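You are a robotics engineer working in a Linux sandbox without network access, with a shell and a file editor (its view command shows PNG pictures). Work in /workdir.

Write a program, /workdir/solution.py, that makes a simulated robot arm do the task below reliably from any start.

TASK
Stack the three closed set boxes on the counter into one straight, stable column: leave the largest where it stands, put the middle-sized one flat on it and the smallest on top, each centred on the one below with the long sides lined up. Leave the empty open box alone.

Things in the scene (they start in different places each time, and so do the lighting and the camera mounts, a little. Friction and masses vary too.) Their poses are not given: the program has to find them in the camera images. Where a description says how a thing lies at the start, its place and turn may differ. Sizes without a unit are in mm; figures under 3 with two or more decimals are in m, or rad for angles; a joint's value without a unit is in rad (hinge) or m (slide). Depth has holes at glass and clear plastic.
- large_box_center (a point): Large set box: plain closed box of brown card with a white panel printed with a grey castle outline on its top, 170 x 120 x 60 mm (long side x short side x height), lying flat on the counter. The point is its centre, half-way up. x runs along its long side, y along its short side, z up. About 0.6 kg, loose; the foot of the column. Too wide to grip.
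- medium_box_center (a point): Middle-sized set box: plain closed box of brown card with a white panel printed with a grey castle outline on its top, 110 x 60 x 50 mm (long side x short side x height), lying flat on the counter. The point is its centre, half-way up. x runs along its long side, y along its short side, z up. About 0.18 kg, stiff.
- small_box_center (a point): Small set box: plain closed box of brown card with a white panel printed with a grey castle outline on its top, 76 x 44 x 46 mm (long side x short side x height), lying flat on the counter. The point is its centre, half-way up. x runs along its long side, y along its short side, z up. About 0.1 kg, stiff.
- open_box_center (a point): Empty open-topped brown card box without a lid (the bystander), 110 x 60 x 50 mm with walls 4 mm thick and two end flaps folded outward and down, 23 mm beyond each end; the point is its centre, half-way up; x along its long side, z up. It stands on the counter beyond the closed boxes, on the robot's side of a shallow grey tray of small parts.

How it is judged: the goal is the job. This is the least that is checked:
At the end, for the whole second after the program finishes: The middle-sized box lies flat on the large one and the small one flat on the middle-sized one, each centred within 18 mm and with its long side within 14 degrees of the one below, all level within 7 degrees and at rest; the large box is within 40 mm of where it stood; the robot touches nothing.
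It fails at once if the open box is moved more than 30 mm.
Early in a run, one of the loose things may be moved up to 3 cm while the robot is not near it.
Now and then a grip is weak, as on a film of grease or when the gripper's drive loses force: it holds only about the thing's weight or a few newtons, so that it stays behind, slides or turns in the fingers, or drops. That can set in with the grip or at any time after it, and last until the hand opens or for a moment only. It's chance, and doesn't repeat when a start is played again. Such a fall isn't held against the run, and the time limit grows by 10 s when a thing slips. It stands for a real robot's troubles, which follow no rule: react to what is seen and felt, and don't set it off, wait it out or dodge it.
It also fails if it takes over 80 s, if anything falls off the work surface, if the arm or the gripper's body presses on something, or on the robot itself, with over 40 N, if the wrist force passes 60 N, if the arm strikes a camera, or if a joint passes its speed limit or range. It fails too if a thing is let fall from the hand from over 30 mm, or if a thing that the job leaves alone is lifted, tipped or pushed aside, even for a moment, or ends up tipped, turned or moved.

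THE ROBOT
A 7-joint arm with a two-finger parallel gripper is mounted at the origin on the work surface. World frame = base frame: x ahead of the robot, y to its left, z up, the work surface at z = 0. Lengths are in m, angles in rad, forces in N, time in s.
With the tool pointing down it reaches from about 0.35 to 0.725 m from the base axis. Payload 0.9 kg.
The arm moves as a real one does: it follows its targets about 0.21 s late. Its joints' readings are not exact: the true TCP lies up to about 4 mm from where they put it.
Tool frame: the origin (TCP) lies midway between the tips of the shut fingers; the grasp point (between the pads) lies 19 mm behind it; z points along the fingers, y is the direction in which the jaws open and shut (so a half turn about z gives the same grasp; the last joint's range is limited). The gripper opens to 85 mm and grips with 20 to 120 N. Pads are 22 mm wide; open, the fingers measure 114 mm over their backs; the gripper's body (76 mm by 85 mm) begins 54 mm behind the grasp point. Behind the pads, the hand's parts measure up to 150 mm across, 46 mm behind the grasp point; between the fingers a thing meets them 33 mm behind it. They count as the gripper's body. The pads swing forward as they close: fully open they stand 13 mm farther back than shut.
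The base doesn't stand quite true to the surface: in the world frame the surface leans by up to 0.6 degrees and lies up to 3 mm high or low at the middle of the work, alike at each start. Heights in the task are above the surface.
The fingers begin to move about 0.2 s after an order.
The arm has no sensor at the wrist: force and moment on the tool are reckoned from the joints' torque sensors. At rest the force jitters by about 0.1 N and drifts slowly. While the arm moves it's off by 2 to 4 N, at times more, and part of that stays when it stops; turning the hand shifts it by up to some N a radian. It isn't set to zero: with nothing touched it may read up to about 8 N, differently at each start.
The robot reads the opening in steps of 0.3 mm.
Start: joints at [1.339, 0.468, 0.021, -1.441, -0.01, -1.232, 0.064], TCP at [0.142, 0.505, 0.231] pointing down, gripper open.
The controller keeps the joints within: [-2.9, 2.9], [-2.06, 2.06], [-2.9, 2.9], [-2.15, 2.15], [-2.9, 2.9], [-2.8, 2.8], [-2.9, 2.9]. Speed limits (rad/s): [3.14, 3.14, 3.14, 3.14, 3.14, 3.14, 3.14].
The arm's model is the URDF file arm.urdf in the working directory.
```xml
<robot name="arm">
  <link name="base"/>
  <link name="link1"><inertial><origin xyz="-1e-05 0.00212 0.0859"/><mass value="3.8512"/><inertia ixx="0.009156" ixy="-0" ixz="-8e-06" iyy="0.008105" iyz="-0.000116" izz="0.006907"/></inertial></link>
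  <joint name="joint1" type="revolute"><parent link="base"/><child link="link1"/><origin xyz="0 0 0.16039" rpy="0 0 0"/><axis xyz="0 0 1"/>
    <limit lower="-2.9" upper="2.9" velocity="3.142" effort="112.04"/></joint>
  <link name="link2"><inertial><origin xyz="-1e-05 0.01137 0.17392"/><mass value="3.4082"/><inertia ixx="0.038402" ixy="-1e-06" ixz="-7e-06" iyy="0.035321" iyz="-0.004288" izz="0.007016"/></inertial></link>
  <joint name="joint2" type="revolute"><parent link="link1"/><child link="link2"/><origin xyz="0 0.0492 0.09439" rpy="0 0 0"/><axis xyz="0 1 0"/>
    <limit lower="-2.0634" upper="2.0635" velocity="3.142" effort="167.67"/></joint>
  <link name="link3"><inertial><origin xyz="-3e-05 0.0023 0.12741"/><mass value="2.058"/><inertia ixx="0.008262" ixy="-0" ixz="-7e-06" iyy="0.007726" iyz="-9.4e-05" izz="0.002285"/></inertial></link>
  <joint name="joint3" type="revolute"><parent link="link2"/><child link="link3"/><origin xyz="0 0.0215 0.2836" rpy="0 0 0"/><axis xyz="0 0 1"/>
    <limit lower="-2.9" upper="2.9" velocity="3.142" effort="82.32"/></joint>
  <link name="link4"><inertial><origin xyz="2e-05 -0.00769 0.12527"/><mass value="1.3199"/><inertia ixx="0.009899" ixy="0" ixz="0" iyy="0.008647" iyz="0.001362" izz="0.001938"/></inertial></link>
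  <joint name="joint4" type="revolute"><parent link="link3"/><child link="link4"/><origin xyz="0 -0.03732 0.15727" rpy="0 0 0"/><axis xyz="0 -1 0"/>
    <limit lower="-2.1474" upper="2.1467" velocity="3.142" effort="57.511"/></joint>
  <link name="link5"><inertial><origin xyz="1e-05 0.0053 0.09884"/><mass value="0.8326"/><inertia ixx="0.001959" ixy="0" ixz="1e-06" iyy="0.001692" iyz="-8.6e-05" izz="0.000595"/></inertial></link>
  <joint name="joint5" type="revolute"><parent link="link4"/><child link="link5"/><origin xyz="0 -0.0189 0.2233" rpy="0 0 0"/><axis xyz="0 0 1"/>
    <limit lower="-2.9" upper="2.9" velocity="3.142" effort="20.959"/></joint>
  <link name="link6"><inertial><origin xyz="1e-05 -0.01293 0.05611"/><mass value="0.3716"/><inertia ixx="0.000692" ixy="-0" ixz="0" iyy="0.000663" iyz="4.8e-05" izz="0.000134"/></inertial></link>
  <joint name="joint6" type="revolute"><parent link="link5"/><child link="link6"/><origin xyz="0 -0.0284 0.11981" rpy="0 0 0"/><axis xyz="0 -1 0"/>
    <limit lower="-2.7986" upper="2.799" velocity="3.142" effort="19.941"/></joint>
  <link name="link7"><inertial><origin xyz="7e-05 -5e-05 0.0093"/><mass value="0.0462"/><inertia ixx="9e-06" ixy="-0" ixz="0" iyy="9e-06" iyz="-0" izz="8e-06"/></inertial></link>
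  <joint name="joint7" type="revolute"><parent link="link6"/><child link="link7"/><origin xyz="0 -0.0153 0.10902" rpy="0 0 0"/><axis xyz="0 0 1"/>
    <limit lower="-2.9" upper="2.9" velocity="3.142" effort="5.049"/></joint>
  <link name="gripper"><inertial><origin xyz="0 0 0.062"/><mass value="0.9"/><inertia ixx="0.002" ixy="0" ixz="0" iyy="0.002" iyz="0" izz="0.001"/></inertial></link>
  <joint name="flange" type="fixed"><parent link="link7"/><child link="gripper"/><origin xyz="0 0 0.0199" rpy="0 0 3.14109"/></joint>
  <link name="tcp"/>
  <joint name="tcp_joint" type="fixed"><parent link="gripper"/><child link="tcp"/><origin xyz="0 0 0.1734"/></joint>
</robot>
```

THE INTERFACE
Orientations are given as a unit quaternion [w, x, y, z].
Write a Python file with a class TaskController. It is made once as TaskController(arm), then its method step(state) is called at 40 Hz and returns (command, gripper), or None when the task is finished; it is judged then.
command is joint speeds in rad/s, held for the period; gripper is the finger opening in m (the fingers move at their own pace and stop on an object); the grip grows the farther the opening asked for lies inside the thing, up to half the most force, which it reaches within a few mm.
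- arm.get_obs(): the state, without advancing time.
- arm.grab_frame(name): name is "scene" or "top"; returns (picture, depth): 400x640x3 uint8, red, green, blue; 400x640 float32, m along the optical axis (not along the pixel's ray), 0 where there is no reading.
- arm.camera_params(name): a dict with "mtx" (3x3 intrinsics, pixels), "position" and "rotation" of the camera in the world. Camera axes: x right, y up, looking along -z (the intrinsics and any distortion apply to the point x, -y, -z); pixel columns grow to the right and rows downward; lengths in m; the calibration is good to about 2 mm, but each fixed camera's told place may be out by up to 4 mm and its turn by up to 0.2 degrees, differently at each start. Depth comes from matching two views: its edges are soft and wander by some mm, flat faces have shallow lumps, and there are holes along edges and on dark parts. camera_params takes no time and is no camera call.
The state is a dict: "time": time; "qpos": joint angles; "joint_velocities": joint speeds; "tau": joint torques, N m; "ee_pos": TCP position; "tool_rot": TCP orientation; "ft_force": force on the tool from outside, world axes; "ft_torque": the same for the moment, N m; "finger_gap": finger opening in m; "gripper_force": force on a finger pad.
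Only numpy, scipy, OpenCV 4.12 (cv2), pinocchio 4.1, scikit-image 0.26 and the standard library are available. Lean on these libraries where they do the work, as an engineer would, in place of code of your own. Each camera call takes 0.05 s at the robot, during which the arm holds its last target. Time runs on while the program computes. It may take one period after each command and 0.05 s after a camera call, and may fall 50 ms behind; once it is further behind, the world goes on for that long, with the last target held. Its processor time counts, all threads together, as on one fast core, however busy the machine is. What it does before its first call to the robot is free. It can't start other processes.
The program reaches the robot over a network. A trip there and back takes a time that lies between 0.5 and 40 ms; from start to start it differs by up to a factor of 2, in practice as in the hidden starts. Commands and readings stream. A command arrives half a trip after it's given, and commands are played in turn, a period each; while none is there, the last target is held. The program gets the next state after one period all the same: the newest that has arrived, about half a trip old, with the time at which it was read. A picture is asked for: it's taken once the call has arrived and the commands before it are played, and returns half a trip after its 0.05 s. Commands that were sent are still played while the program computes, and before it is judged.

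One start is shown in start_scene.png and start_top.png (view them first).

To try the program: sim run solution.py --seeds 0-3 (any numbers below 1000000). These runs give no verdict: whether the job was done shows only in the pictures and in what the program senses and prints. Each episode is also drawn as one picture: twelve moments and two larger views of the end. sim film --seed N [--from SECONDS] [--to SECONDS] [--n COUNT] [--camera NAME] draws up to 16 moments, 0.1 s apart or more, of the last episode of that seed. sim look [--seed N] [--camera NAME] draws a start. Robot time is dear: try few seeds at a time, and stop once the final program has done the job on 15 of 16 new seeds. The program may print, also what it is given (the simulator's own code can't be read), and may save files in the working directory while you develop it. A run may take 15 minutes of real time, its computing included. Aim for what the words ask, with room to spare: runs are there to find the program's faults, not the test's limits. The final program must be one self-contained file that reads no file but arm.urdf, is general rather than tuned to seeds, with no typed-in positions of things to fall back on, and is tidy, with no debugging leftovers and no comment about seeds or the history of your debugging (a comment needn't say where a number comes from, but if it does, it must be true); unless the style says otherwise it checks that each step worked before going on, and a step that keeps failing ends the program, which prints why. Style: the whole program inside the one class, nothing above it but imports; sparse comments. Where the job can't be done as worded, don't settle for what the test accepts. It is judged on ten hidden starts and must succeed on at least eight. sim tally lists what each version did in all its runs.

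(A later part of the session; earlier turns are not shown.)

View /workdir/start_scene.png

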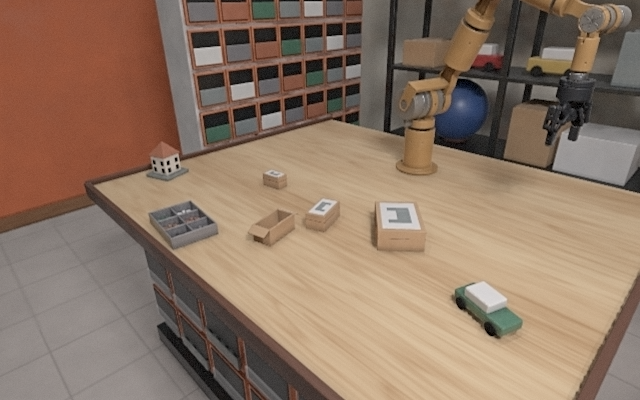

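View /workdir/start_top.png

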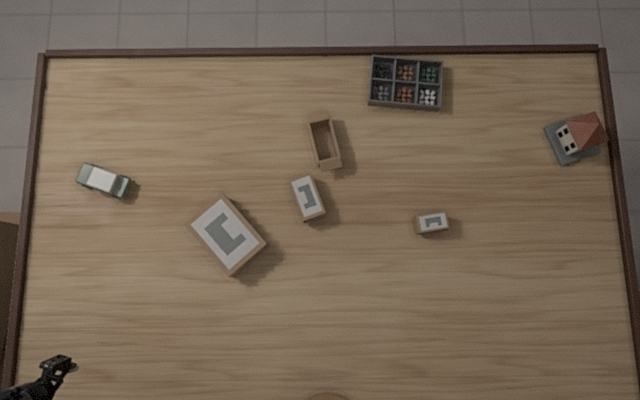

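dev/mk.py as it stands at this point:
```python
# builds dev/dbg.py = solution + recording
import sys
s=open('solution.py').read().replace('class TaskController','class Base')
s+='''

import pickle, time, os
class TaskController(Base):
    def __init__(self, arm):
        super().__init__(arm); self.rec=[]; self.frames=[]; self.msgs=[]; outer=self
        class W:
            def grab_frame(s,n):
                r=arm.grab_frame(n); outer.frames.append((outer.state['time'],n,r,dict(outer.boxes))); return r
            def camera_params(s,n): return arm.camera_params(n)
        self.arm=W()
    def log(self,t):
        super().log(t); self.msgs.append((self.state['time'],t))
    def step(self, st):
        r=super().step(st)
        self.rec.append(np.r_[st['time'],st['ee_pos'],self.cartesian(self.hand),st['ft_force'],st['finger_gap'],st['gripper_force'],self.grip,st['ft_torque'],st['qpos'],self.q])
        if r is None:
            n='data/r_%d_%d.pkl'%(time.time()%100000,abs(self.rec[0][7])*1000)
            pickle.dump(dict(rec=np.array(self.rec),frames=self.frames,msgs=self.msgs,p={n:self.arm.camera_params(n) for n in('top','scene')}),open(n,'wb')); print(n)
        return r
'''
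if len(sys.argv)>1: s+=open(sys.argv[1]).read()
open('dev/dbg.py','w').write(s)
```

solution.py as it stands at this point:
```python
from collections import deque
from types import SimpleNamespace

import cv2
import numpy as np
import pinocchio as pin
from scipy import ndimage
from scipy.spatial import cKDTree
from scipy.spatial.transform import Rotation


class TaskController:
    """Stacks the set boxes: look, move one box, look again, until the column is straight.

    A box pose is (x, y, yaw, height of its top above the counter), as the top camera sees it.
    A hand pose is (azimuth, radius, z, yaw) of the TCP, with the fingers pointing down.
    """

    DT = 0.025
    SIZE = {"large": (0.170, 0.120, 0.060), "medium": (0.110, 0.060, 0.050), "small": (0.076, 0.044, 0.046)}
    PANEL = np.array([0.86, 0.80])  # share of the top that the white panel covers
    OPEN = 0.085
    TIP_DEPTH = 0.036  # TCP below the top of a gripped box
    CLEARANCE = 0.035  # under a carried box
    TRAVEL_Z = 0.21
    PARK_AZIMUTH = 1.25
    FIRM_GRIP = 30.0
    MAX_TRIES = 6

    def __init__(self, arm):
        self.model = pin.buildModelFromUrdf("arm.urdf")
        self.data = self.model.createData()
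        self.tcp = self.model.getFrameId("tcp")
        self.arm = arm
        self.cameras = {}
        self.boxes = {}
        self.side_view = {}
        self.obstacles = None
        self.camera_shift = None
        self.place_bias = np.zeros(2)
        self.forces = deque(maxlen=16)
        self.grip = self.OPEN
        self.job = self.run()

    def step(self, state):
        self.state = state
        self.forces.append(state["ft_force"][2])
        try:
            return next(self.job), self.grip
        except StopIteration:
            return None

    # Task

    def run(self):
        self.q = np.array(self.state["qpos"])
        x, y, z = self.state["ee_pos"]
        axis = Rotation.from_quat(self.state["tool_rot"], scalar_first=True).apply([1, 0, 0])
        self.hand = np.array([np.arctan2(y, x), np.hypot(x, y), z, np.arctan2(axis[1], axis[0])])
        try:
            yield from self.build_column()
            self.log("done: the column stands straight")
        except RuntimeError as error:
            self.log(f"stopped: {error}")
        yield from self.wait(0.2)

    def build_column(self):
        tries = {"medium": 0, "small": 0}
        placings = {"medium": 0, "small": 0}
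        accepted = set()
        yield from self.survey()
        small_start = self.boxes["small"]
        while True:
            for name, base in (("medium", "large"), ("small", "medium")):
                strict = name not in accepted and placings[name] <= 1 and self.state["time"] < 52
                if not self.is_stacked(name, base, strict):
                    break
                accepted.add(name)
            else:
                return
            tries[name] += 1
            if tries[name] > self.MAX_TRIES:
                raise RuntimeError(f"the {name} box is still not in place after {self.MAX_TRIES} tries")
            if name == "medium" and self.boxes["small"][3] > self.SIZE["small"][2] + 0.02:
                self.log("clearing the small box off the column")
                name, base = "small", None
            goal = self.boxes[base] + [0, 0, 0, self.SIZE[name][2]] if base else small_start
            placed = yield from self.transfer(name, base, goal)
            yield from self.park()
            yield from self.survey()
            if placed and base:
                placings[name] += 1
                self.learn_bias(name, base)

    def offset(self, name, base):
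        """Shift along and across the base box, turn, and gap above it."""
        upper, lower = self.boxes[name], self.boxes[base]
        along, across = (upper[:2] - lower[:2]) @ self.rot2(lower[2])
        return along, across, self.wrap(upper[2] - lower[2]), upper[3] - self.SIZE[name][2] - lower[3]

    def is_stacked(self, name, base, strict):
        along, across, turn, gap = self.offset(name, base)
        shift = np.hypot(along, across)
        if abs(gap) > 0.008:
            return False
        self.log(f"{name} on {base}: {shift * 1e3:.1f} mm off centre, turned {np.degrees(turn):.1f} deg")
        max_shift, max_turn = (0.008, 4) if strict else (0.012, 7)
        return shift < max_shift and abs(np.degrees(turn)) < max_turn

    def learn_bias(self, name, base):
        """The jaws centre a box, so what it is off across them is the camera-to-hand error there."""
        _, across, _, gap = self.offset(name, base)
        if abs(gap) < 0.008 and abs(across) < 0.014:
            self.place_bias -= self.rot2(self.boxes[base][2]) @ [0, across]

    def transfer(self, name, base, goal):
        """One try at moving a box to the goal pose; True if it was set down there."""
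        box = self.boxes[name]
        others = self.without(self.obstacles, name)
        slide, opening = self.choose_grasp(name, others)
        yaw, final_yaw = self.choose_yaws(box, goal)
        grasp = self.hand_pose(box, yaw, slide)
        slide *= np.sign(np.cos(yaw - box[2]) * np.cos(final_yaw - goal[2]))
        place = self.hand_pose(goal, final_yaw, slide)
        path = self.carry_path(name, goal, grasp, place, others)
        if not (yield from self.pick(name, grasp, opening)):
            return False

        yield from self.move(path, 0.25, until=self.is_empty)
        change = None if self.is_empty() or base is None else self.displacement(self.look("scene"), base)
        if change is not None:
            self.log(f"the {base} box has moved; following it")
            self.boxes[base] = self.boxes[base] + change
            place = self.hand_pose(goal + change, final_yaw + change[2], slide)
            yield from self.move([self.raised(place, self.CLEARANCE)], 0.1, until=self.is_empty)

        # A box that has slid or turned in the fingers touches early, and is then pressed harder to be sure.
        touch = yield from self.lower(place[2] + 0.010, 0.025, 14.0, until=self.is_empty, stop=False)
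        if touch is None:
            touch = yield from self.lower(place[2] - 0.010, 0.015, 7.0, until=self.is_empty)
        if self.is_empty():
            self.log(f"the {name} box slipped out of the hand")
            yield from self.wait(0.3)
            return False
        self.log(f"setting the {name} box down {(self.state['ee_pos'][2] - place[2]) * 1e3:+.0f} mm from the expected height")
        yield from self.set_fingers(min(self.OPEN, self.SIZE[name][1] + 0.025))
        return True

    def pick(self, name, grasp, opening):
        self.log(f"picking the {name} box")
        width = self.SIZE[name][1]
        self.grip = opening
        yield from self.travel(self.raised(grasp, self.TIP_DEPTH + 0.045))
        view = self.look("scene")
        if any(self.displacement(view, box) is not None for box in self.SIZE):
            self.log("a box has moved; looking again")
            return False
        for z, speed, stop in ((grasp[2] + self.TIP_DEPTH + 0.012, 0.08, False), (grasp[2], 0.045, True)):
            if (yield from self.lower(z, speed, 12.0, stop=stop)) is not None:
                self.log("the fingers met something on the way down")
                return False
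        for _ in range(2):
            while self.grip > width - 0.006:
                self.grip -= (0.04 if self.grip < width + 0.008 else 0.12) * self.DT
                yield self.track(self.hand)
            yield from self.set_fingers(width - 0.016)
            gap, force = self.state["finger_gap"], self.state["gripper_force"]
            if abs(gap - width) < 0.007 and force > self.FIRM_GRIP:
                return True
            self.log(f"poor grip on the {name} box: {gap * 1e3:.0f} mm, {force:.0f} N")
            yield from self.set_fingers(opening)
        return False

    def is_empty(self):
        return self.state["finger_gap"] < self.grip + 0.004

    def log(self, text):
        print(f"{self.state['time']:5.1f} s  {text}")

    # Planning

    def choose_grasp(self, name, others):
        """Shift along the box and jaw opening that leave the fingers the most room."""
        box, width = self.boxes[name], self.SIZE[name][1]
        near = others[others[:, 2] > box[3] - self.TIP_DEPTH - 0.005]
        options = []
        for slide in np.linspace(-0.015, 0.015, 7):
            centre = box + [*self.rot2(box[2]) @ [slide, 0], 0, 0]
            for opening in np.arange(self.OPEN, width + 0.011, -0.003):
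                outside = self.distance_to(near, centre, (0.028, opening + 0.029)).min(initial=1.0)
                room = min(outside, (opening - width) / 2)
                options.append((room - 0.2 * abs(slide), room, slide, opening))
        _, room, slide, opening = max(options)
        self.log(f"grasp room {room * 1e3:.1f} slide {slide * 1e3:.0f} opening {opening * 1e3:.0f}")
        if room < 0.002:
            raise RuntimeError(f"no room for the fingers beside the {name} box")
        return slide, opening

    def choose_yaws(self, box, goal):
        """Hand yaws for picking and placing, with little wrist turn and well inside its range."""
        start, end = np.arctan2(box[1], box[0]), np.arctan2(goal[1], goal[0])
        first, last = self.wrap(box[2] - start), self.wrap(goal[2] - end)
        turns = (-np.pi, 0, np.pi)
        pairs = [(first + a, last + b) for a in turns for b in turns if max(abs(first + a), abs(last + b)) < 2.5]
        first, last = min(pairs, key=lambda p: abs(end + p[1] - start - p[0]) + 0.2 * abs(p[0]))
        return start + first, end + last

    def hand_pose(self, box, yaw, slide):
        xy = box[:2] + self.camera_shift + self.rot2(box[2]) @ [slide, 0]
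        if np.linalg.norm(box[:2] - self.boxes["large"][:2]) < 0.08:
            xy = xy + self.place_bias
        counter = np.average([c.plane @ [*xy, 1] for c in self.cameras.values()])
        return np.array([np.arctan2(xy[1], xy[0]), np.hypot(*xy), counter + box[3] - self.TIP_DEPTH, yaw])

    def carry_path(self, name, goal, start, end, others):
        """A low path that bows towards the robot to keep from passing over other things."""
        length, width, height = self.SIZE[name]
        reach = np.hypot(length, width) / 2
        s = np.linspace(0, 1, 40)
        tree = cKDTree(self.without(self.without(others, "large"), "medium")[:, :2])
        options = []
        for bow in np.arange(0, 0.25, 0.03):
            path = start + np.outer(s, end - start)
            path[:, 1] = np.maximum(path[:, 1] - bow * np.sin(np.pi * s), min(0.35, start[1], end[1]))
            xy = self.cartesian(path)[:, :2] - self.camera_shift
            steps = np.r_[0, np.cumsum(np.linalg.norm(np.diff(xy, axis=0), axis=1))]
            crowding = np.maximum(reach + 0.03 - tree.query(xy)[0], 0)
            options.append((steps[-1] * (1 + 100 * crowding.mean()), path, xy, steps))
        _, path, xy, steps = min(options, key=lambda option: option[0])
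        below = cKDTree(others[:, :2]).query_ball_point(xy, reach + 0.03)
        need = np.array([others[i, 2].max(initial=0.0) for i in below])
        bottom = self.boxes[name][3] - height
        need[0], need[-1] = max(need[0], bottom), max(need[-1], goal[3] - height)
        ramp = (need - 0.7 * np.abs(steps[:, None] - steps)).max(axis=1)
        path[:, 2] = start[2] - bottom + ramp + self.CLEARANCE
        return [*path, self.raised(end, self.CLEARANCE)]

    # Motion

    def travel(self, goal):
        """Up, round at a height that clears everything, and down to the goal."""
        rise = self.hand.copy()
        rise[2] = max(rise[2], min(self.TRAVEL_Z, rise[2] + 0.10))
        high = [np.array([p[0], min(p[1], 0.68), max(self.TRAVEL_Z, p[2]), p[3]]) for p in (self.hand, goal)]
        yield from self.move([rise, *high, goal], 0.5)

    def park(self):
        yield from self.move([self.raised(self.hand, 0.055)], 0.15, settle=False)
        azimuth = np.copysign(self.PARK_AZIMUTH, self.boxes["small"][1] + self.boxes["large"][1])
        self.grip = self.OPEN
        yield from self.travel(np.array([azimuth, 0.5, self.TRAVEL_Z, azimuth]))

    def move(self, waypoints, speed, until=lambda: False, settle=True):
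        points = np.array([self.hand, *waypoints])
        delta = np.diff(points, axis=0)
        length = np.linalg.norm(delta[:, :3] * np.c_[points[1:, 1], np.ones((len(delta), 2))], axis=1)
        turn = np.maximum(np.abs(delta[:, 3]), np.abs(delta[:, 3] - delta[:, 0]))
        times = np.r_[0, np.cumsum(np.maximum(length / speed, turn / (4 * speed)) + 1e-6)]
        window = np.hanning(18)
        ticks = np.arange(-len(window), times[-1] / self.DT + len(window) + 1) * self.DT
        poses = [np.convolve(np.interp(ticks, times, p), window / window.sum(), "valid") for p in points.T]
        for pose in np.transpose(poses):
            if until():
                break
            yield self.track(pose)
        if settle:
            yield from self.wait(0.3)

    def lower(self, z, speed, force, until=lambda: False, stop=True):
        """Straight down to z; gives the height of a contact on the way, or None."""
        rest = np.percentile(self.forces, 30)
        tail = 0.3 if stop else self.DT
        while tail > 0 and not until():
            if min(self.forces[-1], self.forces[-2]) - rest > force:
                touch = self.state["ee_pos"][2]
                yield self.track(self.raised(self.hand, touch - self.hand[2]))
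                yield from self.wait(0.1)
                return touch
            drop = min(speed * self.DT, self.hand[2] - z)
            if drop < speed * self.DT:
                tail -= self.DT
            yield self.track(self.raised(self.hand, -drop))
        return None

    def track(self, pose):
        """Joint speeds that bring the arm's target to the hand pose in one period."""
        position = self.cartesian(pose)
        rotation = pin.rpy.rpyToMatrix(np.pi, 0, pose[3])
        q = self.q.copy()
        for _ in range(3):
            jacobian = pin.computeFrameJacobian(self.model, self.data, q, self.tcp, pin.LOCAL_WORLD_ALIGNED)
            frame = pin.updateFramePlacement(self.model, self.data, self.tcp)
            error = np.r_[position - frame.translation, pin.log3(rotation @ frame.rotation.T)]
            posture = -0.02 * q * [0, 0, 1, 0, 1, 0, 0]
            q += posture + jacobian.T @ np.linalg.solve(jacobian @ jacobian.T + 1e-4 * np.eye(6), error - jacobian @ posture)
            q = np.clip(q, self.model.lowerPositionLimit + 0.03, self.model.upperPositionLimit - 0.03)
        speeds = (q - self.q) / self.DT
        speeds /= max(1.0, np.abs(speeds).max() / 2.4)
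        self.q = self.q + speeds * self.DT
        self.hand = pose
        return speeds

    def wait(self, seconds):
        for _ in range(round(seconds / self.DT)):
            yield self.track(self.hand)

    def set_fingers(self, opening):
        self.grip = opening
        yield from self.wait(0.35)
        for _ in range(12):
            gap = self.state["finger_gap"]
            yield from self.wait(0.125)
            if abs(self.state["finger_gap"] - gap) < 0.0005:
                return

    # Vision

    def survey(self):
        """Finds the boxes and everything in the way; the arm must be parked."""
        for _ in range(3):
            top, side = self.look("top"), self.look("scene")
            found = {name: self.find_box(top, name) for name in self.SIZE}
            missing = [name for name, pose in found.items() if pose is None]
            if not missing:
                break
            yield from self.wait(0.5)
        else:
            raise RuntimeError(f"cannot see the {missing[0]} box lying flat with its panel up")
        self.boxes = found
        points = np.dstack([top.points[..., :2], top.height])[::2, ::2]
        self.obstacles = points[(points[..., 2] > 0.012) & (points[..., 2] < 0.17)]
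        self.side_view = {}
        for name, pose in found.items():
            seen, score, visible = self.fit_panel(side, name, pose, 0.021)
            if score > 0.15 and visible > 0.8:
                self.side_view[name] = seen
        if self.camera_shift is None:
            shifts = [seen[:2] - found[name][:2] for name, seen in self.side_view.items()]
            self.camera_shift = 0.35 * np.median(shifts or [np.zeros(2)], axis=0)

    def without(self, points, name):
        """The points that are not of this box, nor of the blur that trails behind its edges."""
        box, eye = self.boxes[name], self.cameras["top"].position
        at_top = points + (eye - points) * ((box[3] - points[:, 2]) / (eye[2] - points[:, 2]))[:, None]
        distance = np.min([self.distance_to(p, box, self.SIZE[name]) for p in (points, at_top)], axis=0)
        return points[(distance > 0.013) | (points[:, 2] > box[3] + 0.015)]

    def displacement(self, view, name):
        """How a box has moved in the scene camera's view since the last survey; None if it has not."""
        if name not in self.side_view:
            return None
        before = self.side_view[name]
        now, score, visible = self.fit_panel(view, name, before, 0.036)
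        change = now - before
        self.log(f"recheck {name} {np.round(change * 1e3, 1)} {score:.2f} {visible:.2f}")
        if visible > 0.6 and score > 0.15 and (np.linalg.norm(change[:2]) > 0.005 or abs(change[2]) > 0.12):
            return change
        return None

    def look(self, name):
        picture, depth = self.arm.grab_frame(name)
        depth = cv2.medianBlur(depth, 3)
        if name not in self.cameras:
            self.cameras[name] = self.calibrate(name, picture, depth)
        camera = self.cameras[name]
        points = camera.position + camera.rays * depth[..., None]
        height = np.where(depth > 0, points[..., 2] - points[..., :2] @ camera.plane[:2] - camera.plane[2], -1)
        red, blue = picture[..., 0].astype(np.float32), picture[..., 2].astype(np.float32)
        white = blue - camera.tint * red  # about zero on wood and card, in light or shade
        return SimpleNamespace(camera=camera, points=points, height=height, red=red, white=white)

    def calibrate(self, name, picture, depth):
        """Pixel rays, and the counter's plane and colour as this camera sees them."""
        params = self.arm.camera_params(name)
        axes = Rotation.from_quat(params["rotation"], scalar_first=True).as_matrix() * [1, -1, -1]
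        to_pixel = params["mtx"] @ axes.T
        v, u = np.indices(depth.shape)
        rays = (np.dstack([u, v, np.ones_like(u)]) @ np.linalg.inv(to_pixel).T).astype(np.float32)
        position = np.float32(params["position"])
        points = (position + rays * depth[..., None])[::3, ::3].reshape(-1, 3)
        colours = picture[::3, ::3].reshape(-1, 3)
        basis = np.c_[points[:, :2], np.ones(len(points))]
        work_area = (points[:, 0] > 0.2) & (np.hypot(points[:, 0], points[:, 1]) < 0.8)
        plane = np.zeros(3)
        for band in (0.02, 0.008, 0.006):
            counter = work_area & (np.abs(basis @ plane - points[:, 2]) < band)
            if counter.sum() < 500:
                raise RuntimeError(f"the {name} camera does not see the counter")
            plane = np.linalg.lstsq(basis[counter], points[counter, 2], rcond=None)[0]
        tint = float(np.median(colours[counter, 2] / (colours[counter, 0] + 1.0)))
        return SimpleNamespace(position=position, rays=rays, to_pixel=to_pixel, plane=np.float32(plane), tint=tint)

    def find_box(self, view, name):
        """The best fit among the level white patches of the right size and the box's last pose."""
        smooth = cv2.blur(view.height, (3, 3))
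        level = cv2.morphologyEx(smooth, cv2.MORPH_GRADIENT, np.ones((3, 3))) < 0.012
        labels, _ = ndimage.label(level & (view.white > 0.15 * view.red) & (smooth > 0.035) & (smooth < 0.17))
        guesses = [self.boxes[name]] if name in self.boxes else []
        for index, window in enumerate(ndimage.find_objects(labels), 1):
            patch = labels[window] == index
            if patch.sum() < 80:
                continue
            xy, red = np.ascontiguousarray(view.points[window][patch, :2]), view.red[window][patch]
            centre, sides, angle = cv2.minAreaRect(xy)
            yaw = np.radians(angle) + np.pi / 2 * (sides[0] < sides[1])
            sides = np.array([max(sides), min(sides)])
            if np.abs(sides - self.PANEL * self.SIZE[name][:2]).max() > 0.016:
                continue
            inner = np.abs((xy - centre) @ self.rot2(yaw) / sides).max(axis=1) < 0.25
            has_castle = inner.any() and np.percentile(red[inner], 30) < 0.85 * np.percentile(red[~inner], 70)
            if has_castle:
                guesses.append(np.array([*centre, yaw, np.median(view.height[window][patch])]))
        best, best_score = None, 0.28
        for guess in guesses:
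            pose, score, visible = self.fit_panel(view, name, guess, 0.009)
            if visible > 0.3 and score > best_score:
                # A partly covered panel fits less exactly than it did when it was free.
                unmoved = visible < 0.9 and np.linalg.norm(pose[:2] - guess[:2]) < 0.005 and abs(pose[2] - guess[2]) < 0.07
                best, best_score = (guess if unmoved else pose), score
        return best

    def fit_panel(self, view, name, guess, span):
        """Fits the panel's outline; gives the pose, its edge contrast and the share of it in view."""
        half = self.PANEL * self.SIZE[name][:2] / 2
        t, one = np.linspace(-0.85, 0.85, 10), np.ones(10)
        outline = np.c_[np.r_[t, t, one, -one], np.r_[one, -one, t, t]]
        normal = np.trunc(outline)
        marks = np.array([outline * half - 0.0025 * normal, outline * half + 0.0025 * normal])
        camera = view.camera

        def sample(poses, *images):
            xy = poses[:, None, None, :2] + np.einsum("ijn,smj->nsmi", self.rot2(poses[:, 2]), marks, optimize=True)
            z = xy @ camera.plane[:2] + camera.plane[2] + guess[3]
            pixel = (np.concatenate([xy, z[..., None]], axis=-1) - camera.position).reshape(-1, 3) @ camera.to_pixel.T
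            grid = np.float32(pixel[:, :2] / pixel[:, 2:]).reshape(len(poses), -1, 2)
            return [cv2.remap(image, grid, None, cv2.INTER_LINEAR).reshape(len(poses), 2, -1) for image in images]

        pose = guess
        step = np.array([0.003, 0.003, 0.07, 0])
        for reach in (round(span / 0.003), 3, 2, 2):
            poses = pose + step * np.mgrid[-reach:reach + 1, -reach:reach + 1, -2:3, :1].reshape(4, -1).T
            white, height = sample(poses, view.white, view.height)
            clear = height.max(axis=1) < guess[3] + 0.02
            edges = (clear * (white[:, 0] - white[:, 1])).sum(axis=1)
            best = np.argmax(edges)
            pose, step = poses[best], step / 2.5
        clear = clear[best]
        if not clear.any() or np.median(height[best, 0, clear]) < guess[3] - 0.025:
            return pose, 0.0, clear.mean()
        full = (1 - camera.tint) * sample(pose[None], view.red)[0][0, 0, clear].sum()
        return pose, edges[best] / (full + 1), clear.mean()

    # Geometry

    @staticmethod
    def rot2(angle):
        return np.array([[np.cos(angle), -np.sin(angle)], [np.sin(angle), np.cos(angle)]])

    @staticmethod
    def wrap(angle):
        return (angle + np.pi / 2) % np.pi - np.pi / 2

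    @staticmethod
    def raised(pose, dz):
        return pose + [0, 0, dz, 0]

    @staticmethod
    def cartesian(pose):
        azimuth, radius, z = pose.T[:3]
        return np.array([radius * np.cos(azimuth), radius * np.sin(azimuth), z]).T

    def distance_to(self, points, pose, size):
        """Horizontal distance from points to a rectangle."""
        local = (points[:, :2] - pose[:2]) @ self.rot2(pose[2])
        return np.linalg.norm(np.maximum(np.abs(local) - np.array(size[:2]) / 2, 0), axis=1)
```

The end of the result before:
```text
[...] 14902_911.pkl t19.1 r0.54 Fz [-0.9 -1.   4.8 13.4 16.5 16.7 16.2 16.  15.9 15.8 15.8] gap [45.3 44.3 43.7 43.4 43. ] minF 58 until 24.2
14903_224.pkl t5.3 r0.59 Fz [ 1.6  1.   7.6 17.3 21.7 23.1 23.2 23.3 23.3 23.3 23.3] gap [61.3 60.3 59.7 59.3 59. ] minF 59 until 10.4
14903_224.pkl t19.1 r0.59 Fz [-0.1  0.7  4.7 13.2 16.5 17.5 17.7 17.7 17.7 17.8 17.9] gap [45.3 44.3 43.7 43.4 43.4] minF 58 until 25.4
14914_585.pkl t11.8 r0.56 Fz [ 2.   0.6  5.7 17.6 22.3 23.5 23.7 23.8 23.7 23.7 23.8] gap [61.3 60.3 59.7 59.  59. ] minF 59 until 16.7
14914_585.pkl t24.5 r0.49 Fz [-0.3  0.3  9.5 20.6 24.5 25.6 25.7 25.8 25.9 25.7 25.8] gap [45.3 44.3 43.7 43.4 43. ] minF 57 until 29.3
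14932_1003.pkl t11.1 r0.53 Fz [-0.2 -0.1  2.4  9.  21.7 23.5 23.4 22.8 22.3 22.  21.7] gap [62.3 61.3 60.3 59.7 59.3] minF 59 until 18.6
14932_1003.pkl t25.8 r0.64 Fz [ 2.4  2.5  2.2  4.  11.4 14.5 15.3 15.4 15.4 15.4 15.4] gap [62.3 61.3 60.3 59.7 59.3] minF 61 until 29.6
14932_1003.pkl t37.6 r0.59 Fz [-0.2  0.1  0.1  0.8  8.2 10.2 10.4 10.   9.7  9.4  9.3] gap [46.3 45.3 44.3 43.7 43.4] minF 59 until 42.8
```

```bash
cd /workdir; python3 - <<'E'
s=open('solution.py').read()
def between(a,b,new):
    global s
    i=s.index(a);j=s.index(b,i);s=s[:i]+new+s[j:]
def rep(a,b):
    global s
    assert a in s,a
    s=s.replace(a,b)
between("        for _ in range(2):\n            while","            gap, force",'''        for _ in range(2):
            yield from self.squeeze(width)
''')
rep('''            yield from self.set_fingers(opening)
        return False
''','''            yield from self.set_fingers(opening)
            yield from self.lower(grasp[2], 0.02, 12.0)
        return False

    def squeeze(self, width):
        """The hand rises a little as the pads swing forward, or they would press the box down."""
        while self.grip > width - 0.004:
            near = self.grip < width + 0.007
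            self.grip -= (0.04 if near else 0.12) * self.DT
            yield self.track(self.raised(self.hand, near * 0.012 * self.DT))
        yield from self.set_fingers(width - 0.016)
''')
rep('''self.displacement(self.look("scene"), base)''','''self.displacement(self.look("scene"), base, 0.010)''')
rep('''self.displacement(view, box) is not None for box in self.SIZE):
''','''self.displacement(view, box, self.move_alarm) is not None for box in self.SIZE):
            self.move_alarm += 0.004  # a shadow must not raise the alarm for ever
''')
rep("        self.forces = deque","        self.move_alarm = 0.005\n        self.forces = deque")
rep("def displacement(self, view, name):","def displacement(self, view, name, threshold):")
rep('''        if visible > 0.6 and score > 0.15 and (np.linalg.norm(change[:2]) > 0.005 or abs(change[2]) > 0.12):
            return change
        return None
''','''        moved = max(np.linalg.norm(change[:2]), 0.04 * abs(change[2])) > threshold
        return change if moved and visible > 0.6 and score > 0.15 else None
''')
between("    def find_box","    def fit_panel",'''    def find_box(self, view, name):
        """The best fit to a free panel or else, for a box that is partly covered, to where it last was."""
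        fits = [self.fit_panel(view, name, guess, 0.009) for guess in self.find_panels(view, name)]
        fits = [(score, pose) for pose, score, visible in fits if score > 0.28 and visible > 0.6]
        if fits:
            return max(fits, key=lambda fit: fit[0])[1]
        if name not in self.boxes:
            return None
        last = self.boxes[name]
        covered = any(self.distance_to(view.points[view.height > last[3] + 0.03], last, (0.04, 0.04)) == 0)
        pose, score, visible = self.fit_panel(view, name, last, 0.015)
        if not covered or score < 0.2 or visible < 0.2:
            return None
        # A partly covered panel fits less exactly than it did when it was free.
        return last if np.linalg.norm(pose[:2] - last[:2]) < 0.005 and abs(pose[2] - last[2]) < 0.07 else pose

    def find_panels(self, view, name):
        """Rough poses of the raised white patches that have this box's size and a grey castle."""
        smooth = cv2.blur(view.height, (3, 3))
        even = cv2.morphologyEx(smooth, cv2.MORPH_GRADIENT, np.ones((3, 3))) < 0.012
        labels, _ = ndimage.label(even & (view.white > 0.15 * view.red) & (smooth > 0.03) & (smooth < 0.17))
        panel = self.PANEL * self.SIZE[name][:2]
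        for index, window in enumerate(ndimage.find_objects(labels), 1):
            patch = labels[window] == index
            if patch.sum() < 80:
                continue
            xy, red = np.ascontiguousarray(view.points[window][patch, :2]), view.red[window][patch]
            centre, sides, angle = cv2.minAreaRect(xy)
            yaw = np.radians(angle) + np.pi / 2 * (sides[0] < sides[1])
            sides = np.array([max(sides), min(sides)])
            if np.any(sides < 0.65 * panel) or np.any(sides > panel + 0.016):
                continue
            inner = np.abs((xy - centre) @ self.rot2(yaw) / sides).max(axis=1) < 0.25
            if inner.mean() > 0.15 and np.percentile(red[inner], 30) < 0.85 * np.percentile(red[~inner], 70):
                yield np.array([*centre, yaw, np.median(view.height[window][patch])])

''')
rep('''        if not clear.any() or np.median(height[best, 0, clear]) < guess[3] - 0.025:
            return pose, 0.0, clear.mean()
''','')
between("        _, room, slide, opening = max","        return slide, opening",'''        _, room, slide, opening = max(options)
        self.log(f"grasp room {room * 1e3:.1f} slide {slide * 1e3:.0f} opening {opening * 1e3:.0f}")
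        for other in self.SIZE:
            near = self.without(near, other)
        centre = box + [*self.rot2(box[2]) @ [slide, 0], 0, 0]
        if self.distance_to(near, centre, (0.028, opening + 0.029)).min(initial=1.0) < 0:
            raise RuntimeError(f"cannot grip the {name} box without disturbing what stands beside it")
''')
between('        """Horizontal distance from points',"return np.linalg.norm(np.maximum(np.abs(local)",'''        """Horizontal distance from points to a rectangle, negative inside it."""
        beyond = np.abs((points[:, :2] - pose[:2]) @ self.rot2(pose[2])) - np.array(size[:2]) / 2
        ''')
rep("return np.linalg.norm(np.maximum(np.abs(local) - np.array(size[:2]) / 2, 0), axis=1)","return np.linalg.norm(np.maximum(beyond, 0), axis=1) + np.minimum(beyond.max(axis=1), 0)")
rep("(0.04, 0.04)) == 0)","(0.04, 0.04)) < 0)")
rep('''        near = others[others[:, 2] > box[3] - self.TIP_DEPTH - 0.005]
''','''        near = others[others[:, 2] > box[3] - self.TIP_DEPTH - 0.005]
        near = near[self.distance_to(near, box, self.SIZE[name]) < 0.08]
''')
rep('''        covered = any(self.distance_to(view.points[view.height > last[3] + 0.03], last, (0.04, 0.04)) < 0)
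''','''        covered = any(self.distance_to(view.points[view.height > last[3] + 0.03], last, self.SIZE[name]) < 0)
''')
open('solution.py','w').write(s)
E
cat > dev/replay.py <<'E'
import sys,pickle,numpy as np,glob
sys.path.insert(0,'.')
from solution import TaskController as T
np.set_printoptions(precision=3,suppress=True,linewidth=200)
for f in sys.argv[1:]:
    d=pickle.load(open(f,'rb'));F=d['frames'];cur={}
    class A:
        def grab_frame(s,n):return cur[n]
        def camera_params(s,n):return d['p'][n]
    c=T(A());of=c.fit_panel;L=[]
    def fp(v,n,g,s):
        r=of(v,n,g,s)
        if v.camera is c.cameras['top']:L.append('%s%s %.2f/%.2f'%(n[0],'*'*(s>.01),*r[1:]))
        return r
    c.fit_panel=fp
    for i,(t,n,fr,b) in enumerate(F):
        if n=='top':
            cur.update(top=fr,scene=F[i+1][2]);c.state={'time':t};L.clear()
            try:list(c.survey())
            except RuntimeError as e:print(e)
            print(f[7:],'%.1f'%t,L,np.array(c.offset('medium','large')),np.array(c.offset('small','medium')),list(c.side_view))
E
python3 dev/replay.py data/r_*
cat > dev/surv.txt <<'E'
    def build_column(self):
        yield from self.survey()
        for n in ('medium','small'): self.choose_grasp(n,self.without(self.obstacles,n))
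        print({k:(round(float(np.hypot(*v[:2])),3),round(float(np.arctan2(v[1],v[0])),2),round(float(v[3]),3)) for k,v in self.boxes.items()},self.camera_shift.round(4),list(self.side_view))
E
python3 dev/mk.py dev/surv.txt; mkdir -p old; mv data/r_* old; sim run dev/dbg.py --seeds 100-129 | grep -v -e peaks -e printed -e done
```

```text
14775_2328.pkl 0.0 ['l 0.54/1.00', 'm 0.51/1.00', 'm 0.21/1.00', 's 0.48/1.00'] [ 0.658 -0.176  1.295 -0.06 ] [ 0.041  0.403  1.49  -0.051] ['large', 'medium', 'small']
14775_2328.pkl 15.4 ['l* 0.51/0.90', 'm 0.49/1.00', 'm 0.21/1.00', 's 0.48/1.00'] [-0.001  0.004 -0.008 -0.   ] [ 0.283 -0.029 -0.362 -0.111] ['medium', 'small']
14775_2328.pkl 30.1 ['l* 0.53/0.82', 'm 0.36/1.00', 's 0.49/1.00'] [ 0.011  0.01  -0.015  0.045] [-0.009 -0.005 -0.002 -0.046] ['medium', 'small']
14784_293.pkl 0.0 ['l 0.51/1.00', 'm 0.22/1.00', 'm 0.51/1.00', 's 0.49/1.00'] [-0.563  0.444 -1.504 -0.061] [ 0.338  0.313 -0.53  -0.051] ['large', 'medium', 'small']
14784_293.pkl 17.3 ['l* 0.43/1.00', 'm 0.22/1.00', 'm 0.46/1.00', 's 0.50/1.00'] [ 0.007  0.006 -0.007 -0.001] [-0.236  0.12   1.114 -0.11 ] ['medium', 'small']
14784_293.pkl 29.5 ['l* 0.49/0.85', 'm 0.47/1.00', 'm 0.23/1.00', 's 0.50/1.00'] [ 0.001 -0.001  0.01  -0.001] [-0.228  0.13   1.103 -0.111] ['medium', 'small']
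14784_293.pkl 44.1 ['l* 0.49/0.82', 'm 0.32/1.00', 's 0.47/1.00'] [0.01  0.004 0.063 0.045] [-0.014 -0.005 -0.044 -0.046] ['medium', 'small']
14875_1535.pkl 0.0 ['l 0.57/1.00', 'm 0.56/1.00', 'm 0.25/1.00', 's 0.56/1.00'] [-0.509 -0.004 -0.549 -0.06 ] [ 0.23   0.16   0.155 -0.05 ] ['large', 'medium', 'small']
14875_1535.pkl 15.0 ['l* 0.56/1.00', 'm 0.52/1.00', 'm 0.25/1.00', 's 0.56/1.00'] [-0.001  0.003  0.002 -0.001] [-0.227  0.011 -0.396 -0.11 ] ['medium', 'small']
14875_1535.pkl 27.8 ['l* 0.55/1.00', 'm 0.40/1.00', 's 0.53/1.00'] [ 0.007 -0.004 -0.009  0.046] [-0.008  0.007 -0.004 -0.046] ['medium', 'small']
14876_5032.pkl 0.0 ['l 0.56/1.00', 'm 0.54/1.00', 'm 0.26/1.00', 's 0.54/1.00'] [ 0.16   0.243  0.418 -0.059] [-0.353 -0.301  0.37  -0.052] ['large', 'medium', 'small']
14876_5032.pkl 13.0 ['l* 0.58/1.00', 'm 0.26/1.00', 'm 0.53/1.00', 's 0.55/1.00'] [-0.     0.003  0.004  0.   ] [-0.041 -0.179  0.783 -0.111] ['medium', 'small']
14876_5032.pkl 26.3 ['l* 0.58/1.00', 'm 0.37/1.00', 's 0.54/1.00'] [-0.007  0.008  0.001  0.046] [ 0.002 -0.005 -0.004 -0.046] ['medium', 'small']
14882_432.pkl 0.0 ['l 0.52/1.00', 'm 0.44/1.00', 'm 0.20/1.00', 's 0.46/1.00'] [ 0.163 -0.268 -0.155 -0.06 ] [ 0.338  0.209  0.814 -0.05 ] ['large', 'medium', 'small']
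14882_432.pkl 6.1 ['l 0.52/1.00', 'm 0.45/1.00', 'm 0.19/1.00', 's 0.46/1.00'] [ 0.143 -0.281 -0.161 -0.06 ] [ 0.354  0.226  0.82  -0.05 ] ['large', 'medium', 'small']
14882_432.pkl 20.4 ['l* 0.47/1.00', 'm 0.43/1.00', 'm 0.19/1.00', 's 0.46/1.00'] [ 0.003  0.003  0.    -0.   ] [ 0.527 -0.118  0.659 -0.11 ] ['medium', 'small']
14882_432.pkl 35.0 ['l* 0.48/0.97', 'm 0.20/1.00', 'm* 0.34/0.60', 's 0.48/1.00'] [ 0.003  0.021 -0.007 -0.   ] [ 0.002 -0.018 -0.011  0.   ] ['small']
14883_194.pkl 0.0 ['l 0.52/1.00', 'm 0.23/1.00', 'm 0.51/1.00', 's 0.50/1.00'] [ 0.335 -0.109  0.577 -0.061] [-0.483  0.386 -0.547 -0.049] ['large', 'medium', 'small']
14883_194.pkl 6.1 ['l 0.53/1.00', 'm 0.22/1.00', 'm 0.52/1.00', 's 0.50/1.00'] [ 0.335 -0.11   0.579 -0.061] [-0.468  0.362 -0.552 -0.05 ] ['large', 'medium', 'small']
14883_194.pkl 20.8 ['l* 0.52/1.00', 'm 0.23/1.00', 'm 0.46/1.00', 's 0.50/1.00'] [ 0.001  0.002 -0.005  0.001] [-0.255 -0.066  0.038 -0.11 ] ['medium', 'small']
14883_194.pkl 34.1 ['l* 0.52/1.00', 'm 0.29/1.00', 's 0.45/1.00'] [ 0.    -0.007  0.02   0.046] [-0.     0.009 -0.037 -0.046] ['medium', 'small']
14902_911.pkl 0.0 ['l 0.59/1.00', 'm 0.25/1.00', 'm 0.57/1.00', 's 0.57/1.00'] [ 0.184  0.427 -1.055 -0.061] [-0.155  0.09  -0.592 -0.05 ] ['large', 'medium', 'small']
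14902_911.pkl 13.8 ['l* 0.57/1.00', 'm 0.52/1.00', 'm 0.26/1.00', 's 0.57/1.00'] [-0.001  0.004  0.004 -0.001] [ 0.207  0.235  1.481 -0.11 ] ['medium', 'small']
14902_911.pkl 27.4 ['l* 0.57/0.95', 'm 0.48/1.00', 's 0.50/1.00'] [-0.021  0.001 -0.029  0.045] [ 0.016  0.003  0.017 -0.046] ['medium', 'small']
14903_224.pkl 0.0 ['l 0.46/1.00', 'm 0.45/1.00', 'm 0.22/1.00', 's 0.49/1.00'] [ 0.075  0.155  1.278 -0.06 ] [ 0.408  0.066 -1.517 -0.052] ['large', 'medium', 'small']
14903_224.pkl 14.6 ['l* 0.42/0.97', 'm 0.43/1.00', 'm 0.22/1.00', 's 0.48/1.00'] [-0.002  0.002 -0.006  0.   ] [ 0.128  0.564 -0.248 -0.112] ['medium', 'small']
14903_224.pkl 29.1 ['l* 0.43/0.90', 'm 0.29/1.00', 's 0.44/1.00'] [ 0.012  0.005 -0.023  0.046] [-0.014 -0.004  0.017 -0.046] ['small']
14914_585.pkl 0.0 ['l 0.55/1.00', 'm 0.52/1.00', 'm 0.22/1.00', 's 0.54/1.00'] [-0.164 -0.227  0.004 -0.059] [ 0.074  0.423 -0.613 -0.05 ] ['large', 'medium', 'small']
14914_585.pkl 6.4 ['l 0.56/1.00', 'm 0.52/1.00', 'm 0.22/1.00', 's 0.55/1.00'] [-0.148 -0.228  0.007 -0.061] [ 0.059  0.425 -0.611 -0.049] ['large', 'medium', 'small']
14914_585.pkl 20.0 ['l* 0.52/1.00', 'm 0.48/1.00', 'm 0.23/1.00', 's 0.55/1.00'] [-0.    -0.003  0.003  0.   ] [-0.09   0.2   -0.599 -0.11 ] ['medium', 'small']
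14914_585.pkl 32.5 ['l* 0.53/1.00', 'm 0.24/1.00', 'm* 0.34/0.78', 's 0.49/1.00'] [-0.001 -0.021 -0.012  0.   ] [-0.004  0.018  0.006 -0.001] ['small']
14932_1003.pkl 0.0 ['l 0.51/1.00', 'm 0.27/1.00', 'm 0.47/1.00', 's 0.48/1.00'] [ 0.192 -0.642  1.458 -0.06 ] [-0.285 -0.234 -0.679 -0.049] ['large', 'medium', 'small']
14932_1003.pkl 5.6 ['l 0.52/1.00', 'm 0.28/1.00', 'm 0.48/1.00', 's 0.48/1.00'] [ 0.211 -0.659  1.475 -0.06 ] [-0.304 -0.248 -0.686 -0.05 ] ['large', 'medium', 'small']
14932_1003.pkl 21.5 ['l* 0.49/1.00', 'm 0.28/1.00', 'm 0.49/1.00', 's 0.48/1.00'] [ 0.001 -0.009 -0.01   0.   ] [-0.004 -0.325  0.789 -0.11 ] ['medium', 'small']
14932_1003.pkl 32.5 ['l* 0.48/0.78', 'm 0.28/1.00', 'm 0.51/1.00', 's 0.48/1.00'] [ 0.     0.007 -0.001  0.   ] [-0.007 -0.34   0.783 -0.11 ] ['medium', 'small']
14932_1003.pkl 45.6 ['l* 0.48/0.78', 'm 0.29/1.00', 's 0.53/1.00'] [ 0.011 -0.    -0.073  0.047] [-0.011  0.006  0.077 -0.046] ['medium', 'small']
seed 100: ran (1.62 s)
      0.0 s  grasp room 12.5 slide 0 opening 85
      0.0 s  grasp room 20.5 slide 0 opening 85
    {'large': (0.624, -0.71, 0.06), 'medium': (0.462, 0.24, 0.049), 'small': (0.642, 0.61, 0.045)} [0.0004 0.0026] ['large', 'medium', 'small']
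    data/r_15031_3460.pkl
seed 101: ran (1.68 s, 0.07 s of it while the program computed)
      0.0 s  grasp room 12.5 slide 0 opening 85
      0.0 s  grasp room 20.5 slide 0 opening 85
    {'large': (0.611, -0.71, 0.06), 'medium': (0.674, 0.57, 0.05), 'small': (0.527, -0.2, 0.046)} [ 0.0003 -0.0009] ['large', 'medium', 'small']
    data/r_15031_3963.pkl
seed 102: ran (2.85 s)
      1.2 s  grasp room 12.5 slide 0 opening 85
      1.2 s  grasp room 19.0 slide 0 opening 82
    {'large': (0.444, 0.45, 0.061), 'medium': (0.704, -0.52, 0.05), 'small': (0.49, 0.11, 0.046)} [-0.0027 -0.002 ] ['large', 'medium', 'small']
    data/r_15033_2408.pkl
seed 103: ran (1.68 s, 0.07 s of it while the program computed)
      0.0 s  grasp room 12.5 slide 0 opening 85
      0.0 s  grasp room 20.5 slide 0 opening 85
    {'large': (0.56, -0.7, 0.06), 'medium': (0.554, -0.01, 0.05), 'small': (0.694, 0.43, 0.047)} [-0.0013 -0.0049] ['large', 'medium', 'small']
    data/r_15031_1004.pkl
seed 104: ran (1.67 s, 0.05 s of it while the program computed)
      0.0 s  grasp room 12.5 slide 0 opening 85
      0.0 s  grasp room 20.5 slide 0 opening 85
    {'large': (0.49, -0.08, 0.06), 'medium': (0.536, -0.72, 0.05), 'small': (0.532, 0.52, 0.047)} [ 0.0004 -0.0014] ['large', 'medium', 'small']
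    data/r_15035_489.pkl
seed 105: ran (1.62 s)
      0.0 s  grasp room 12.5 slide 0 opening 85
      0.0 s  grasp room 20.5 slide 0 opening 85
    {'large': (0.502, 0.56, 0.061), 'medium': (0.47, 0.16, 0.05), 'small': (0.561, -0.37, 0.044)} [-0.0021 -0.004 ] ['large', 'medium', 'small']
    data/r_15035_938.pkl
seed 106: ran (1.67 s, 0.05 s of it while the program computed)
      0.0 s  grasp room 12.5 slide 0 opening 85
      0.0 s  grasp room 20.5 slide 0 opening 85
    {'large': (0.452, -0.53, 0.06), 'medium': (0.473, 0.14, 0.05), 'small': (0.607, 0.49, 0.045)} [-0.0004  0.    ] ['large', 'medium', 'small']
    data/r_15035_384.pkl
seed 107: ran (1.62 s)
      0.0 s  grasp room 12.5 slide 0 opening 85
      0.0 s  grasp room 20.5 slide 0 opening 85
    {'large': (0.592, -0.58, 0.06), 'medium': (0.494, 0.32, 0.049), 'small': (0.49, -0.04, 0.045)} [0.0008 0.0006] ['large', 'medium', 'small']
    data/r_15037_3177.pkl
seed 108: ran (1.7 s, 0.07 s of it while the program computed)
      0.0 s  grasp room 12.5 slide 0 opening 85
      0.0 s  grasp room 20.5 slide 0 opening 85
    {'large': (0.457, -0.6, 0.06), 'medium': (0.662, 0.54, 0.049), 'small': (0.427, -0.12, 0.045)} [-0.0007  0.0009] ['large', 'medium', 'small']
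    data/r_15038_1571.pkl
seed 109: ran (1.68 s, 0.07 s of it while the program computed)
      0.0 s  grasp room 12.5 slide 0 opening 85
      0.0 s  grasp room 20.5 slide 0 opening 85
    {'large': (0.642, -0.5, 0.06), 'medium': (0.603, -0.06, 0.05), 'small': (0.559, 0.38, 0.046)} [-0.0005  0.004 ] ['large', 'medium', 'small']
    data/r_15039_350.pkl
seed 110: ran (1.7 s, 0.07 s of it while the program computed)
      0.0 s  grasp room 12.5 slide 0 opening 85
      0.0 s  grasp room 20.5 slide 0 opening 85
    {'large': (0.53, -0.34, 0.06), 'medium': (0.539, 0.16, 0.051), 'small': (0.462, 0.59, 0.047)} [0.0006 0.0007] ['large', 'medium', 'small']
    data/r_15039_2037.pkl
seed 111: ran (1.68 s, 0.07 s of it while the program computed)
      0.0 s  grasp room 12.5 slide 0 opening 85
      0.0 s  grasp room 20.0 slide -5 opening 85
    {'large': (0.457, -0.54, 0.061), 'medium': (0.429, -0.07, 0.05), 'small': (0.607, 0.23, 0.044)} [-0.0002  0.0025] ['large', 'medium', 'small']
    data/r_15041_1488.pkl
seed 112: ran (1.67 s, 0.05 s of it while the program computed)
      0.0 s  grasp room 12.5 slide 0 opening 85
      0.0 s  grasp room 20.5 slide 0 opening 85
    {'large': (0.506, -0.01, 0.06), 'medium': (0.631, -0.47, 0.05), 'small': (0.691, 0.61, 0.047)} [-0.0006 -0.0033] ['large', 'medium', 'small']
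    data/r_15043_2289.pkl
seed 113: ran (1.71 s, 0.09 s of it while the program computed)
      0.0 s  grasp room 12.5 slide 0 opening 85
      0.0 s  grasp room 20.5 slide 0 opening 85
    {'large': (0.568, 0.46, 0.06), 'medium': (0.587, -0.24, 0.051), 'small': (0.435, 0.12, 0.046)} [-0.0024 -0.0002] ['large', 'medium', 'small']
    data/r_15043_137.pkl
seed 114: ran (1.62 s)
      0.0 s  grasp room 12.5 slide 0 opening 85
      0.0 s  grasp room 20.5 slide 0 opening 85
    {'large': (0.515, 0.48, 0.061), 'medium': (0.48, 0.05, 0.05), 'small': (0.519, -0.66, 0.045)} [0.0001 0.0011] ['large', 'medium', 'small']
    data/r_15044_748.pkl
seed 115: ran (1.69 s, 0.07 s of it while the program computed)
      0.0 s  grasp room 12.5 slide 0 opening 85
      0.0 s  grasp room 20.5 slide 0 opening 85
    {'large': (0.445, 0.61, 0.06), 'medium': (0.523, -0.62, 0.05), 'small': (0.459, 0.12, 0.045)} [ 0.0009 -0.0027] ['large', 'medium', 'small']
    data/r_15045_1415.pkl
seed 116: ran (1.7 s, 0.08 s of it while the program computed)
      0.0 s  grasp room 12.5 slide 0 opening 85
      0.0 s  grasp room 20.5 slide 0 opening 85
    {'large': (0.471, -0.52, 0.06), 'medium': (0.601, 0.48, 0.049), 'small': (0.558, 0.01, 0.047)} [0.0005 0.    ] ['large', 'medium', 'small']
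    data/r_15047_240.pkl
seed 117: ran (1.67 s, 0.05 s of it while the program computed)
      0.0 s  grasp room 12.5 slide 0 opening 85
      0.0 s  grasp room 20.5 slide 0 opening 85
    {'large': (0.425, 0.23, 0.06), 'medium': (0.63, 0.34, 0.05), 'small': (0.564, -0.34, 0.046)} [-0.0011 -0.0029] ['large', 'medium', 'small']
    data/r_15048_307.pkl
seed 118: ran (1.69 s, 0.07 s of it while the program computed)
      0.0 s  grasp room 12.5 slide 0 opening 85
      0.0 s  grasp room 20.5 slide 0 opening 85
    {'large': (0.635, -0.03, 0.06), 'medium': (0.617, 0.27, 0.051), 'small': (0.681, -0.54, 0.045)} [-0.0008 -0.0015] ['large', 'medium', 'small']
    data/r_15047_662.pkl
seed 119: ran (1.7 s, 0.08 s of it while the program computed)
      0.0 s  grasp room 12.5 slide 0 opening 85
      0.0 s  grasp room 20.5 slide 0 opening 85
    {'large': (0.474, 0.54, 0.06), 'medium': (0.554, 0.07, 0.05), 'small': (0.596, -0.53, 0.046)} [-0.0009 -0.0024] ['large', 'medium', 'small']
    data/r_15049_1729.pkl
seed 120: ran (1.67 s, 0.05 s of it while the program computed)
      0.0 s  grasp room 12.5 slide 0 opening 85
      0.0 s  grasp room 20.5 slide 0 opening 85
    {'large': (0.555, -0.02, 0.06), 'medium': (0.477, 0.43, 0.05), 'small': (0.645, -0.28, 0.047)} [0.0002 0.0016] ['large', 'medium', 'small']
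    data/r_15051_966.pkl
seed 121: ran (1.69 s, 0.07 s of it while the program computed)
      0.0 s  grasp room 12.5 slide 0 opening 85
      0.0 s  grasp room 20.5 slide 0 opening 85
    {'large': (0.612, -0.02, 0.061), 'medium': (0.65, 0.4, 0.05), 'small': (0.527, -0.49, 0.046)} [-0.0001  0.0027] ['large', 'medium', 'small']
    data/r_15052_1218.pkl
seed 122: ran (1.68 s, 0.07 s of it while the program computed)
      0.0 s  grasp room 12.5 slide 0 opening 85
      0.0 s  grasp room 20.5 slide 0 opening 85
    {'large': (0.518, -0.51, 0.059), 'medium': (0.542, -0.09, 0.049), 'small': (0.696, 0.59, 0.046)} [-0.0002 -0.0005] ['large', 'medium', 'small']
    data/r_15052_1210.pkl
seed 123: ran (1.69 s, 0.07 s of it while the program computed)
      0.0 s  grasp room 12.5 slide 0 opening 85
      0.0 s  grasp room 20.5 slide 0 opening 85
    {'large': (0.58, -0.18, 0.06), 'medium': (0.608, 0.44, 0.051), 'small': (0.469, -0.48, 0.046)} [-0.0045 -0.0029] ['large', 'medium', 'small']
    data/r_15054_5654.pkl
seed 124: ran (1.62 s)
      0.0 s  grasp room 12.5 slide 0 opening 85
      0.0 s  grasp room 20.5 slide 0 opening 85
    {'large': (0.707, 0.57, 0.06), 'medium': (0.573, 0.17, 0.05), 'small': (0.635, -0.6, 0.045)} [-0.0017  0.0027] ['large', 'medium', 'small']
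    data/r_15056_1199.pkl
seed 125: ran (1.7 s, 0.07 s of it while the program computed)
      0.0 s  grasp room 12.5 slide 0 opening 85
      0.0 s  grasp room 20.5 slide 0 opening 85
    {'large': (0.586, 0.61, 0.06), 'medium': (0.473, 0.24, 0.051), 'small': (0.476, -0.45, 0.047)} [-0.0012 -0.0005] ['large', 'medium', 'small']
    data/r_15056_1901.pkl
seed 126: ran (1.7 s, 0.07 s of it while the program computed)
      0.0 s  grasp room 12.5 slide 0 opening 85
      0.0 s  grasp room 20.5 slide 0 opening 85
    {'large': (0.517, -0.02, 0.06), 'medium': (0.522, -0.58, 0.05), 'small': (0.481, 0.35, 0.046)} [-0.0015 -0.0009] ['large', 'medium', 'small']
    data/r_15056_1514.pkl
seed 127: ran (1.62 s)
      0.0 s  grasp room 12.5 slide 0 opening 85
      0.0 s  grasp room 20.5 slide 0 opening 85
    {'large': (0.46, -0.52, 0.06), 'medium': (0.455, 0.21, 0.05), 'small': (0.636, 0.48, 0.046)} [-0.0032 -0.0015] ['large', 'medium', 'small']
    data/r_15058_2088.pkl
seed 128: ran (1.69 s, 0.07 s of it while the program computed)
      0.0 s  grasp room 12.5 slide 0 opening 85
      0.0 s  grasp room 20.5 slide 0 opening 85
    {'large': (0.47, -0.56, 0.06), 'medium': (0.475, 0.02, 0.05), 'small': (0.586, 0.28, 0.047)} [-0.      0.0012] ['large', 'medium', 'small']
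    data/r_15060_1022.pkl
seed 129: ran (1.68 s, 0.07 s of it while the program computed)
      0.0 s  grasp room 12.5 slide 0 opening 85
      0.0 s  grasp room 20.5 slide 0 opening 85
    {'large': (0.579, 0.76, 0.06), 'medium': (0.597, 0.16, 0.05), 'small': (0.61, -0.48, 0.045)} [-0.0011 -0.0018] ['large', 'medium', 'small']
    data/r_15060_761.pkl
seed 100 drawn, picture: /workdir/pics/film_46_100.png
seed 101 drawn, picture: /workdir/pics/film_46_101.png
seed 102 drawn, picture: /workdir/pics/film_46_102.png
seed 103 drawn, picture: /workdir/pics/film_46_103.png
seed 104 drawn, picture: /workdir/pics/film_46_104.png
seed 105 drawn, picture: /workdir/pics/film_46_105.png
seed 106 drawn, picture: /workdir/pics/film_46_106.png
seed 107 drawn, picture: /workdir/pics/film_46_107.png
seed 108 drawn, picture: /workdir/pics/film_46_108.png
seed 109 drawn, picture: /workdir/pics/film_46_109.png
seed 110 drawn, picture: /workdir/pics/film_46_110.png
seed 111 drawn, picture: /workdir/pics/film_46_111.png
seed 112 drawn, picture: /workdir/pics/film_46_112.png
seed 113 drawn, picture: /workdir/pics/film_46_113.png
seed 114 drawn, picture: /workdir/pics/film_46_114.png
seed 115 drawn, picture: /workdir/pics/film_46_115.png
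seed 116 drawn, picture: /workdir/pics/film_46_116.png
seed 117 drawn, picture: /workdir/pics/film_46_117.png
seed 118 drawn, picture: /workdir/pics/film_46_118.png
seed 119 drawn, picture: /workdir/pics/film_46_119.png
seed 120 drawn, picture: /workdir/pics/film_46_120.png
seed 121 drawn, picture: /workdir/pics/film_46_121.png
seed 122 drawn, picture: /workdir/pics/film_46_122.png
seed 123 drawn, picture: /workdir/pics/film_46_123.png
seed 124 drawn, picture: /workdir/pics/film_46_124.png
seed 125 drawn, picture: /workdir/pics/film_46_125.png
seed 126 drawn, picture: /workdir/pics/film_46_126.png
seed 127 drawn, picture: /workdir/pics/film_46_127.png
seed 128 drawn, picture: /workdir/pics/film_46_128.png
seed 129 drawn, picture: /workdir/pics/film_46_129.png
30 run
```

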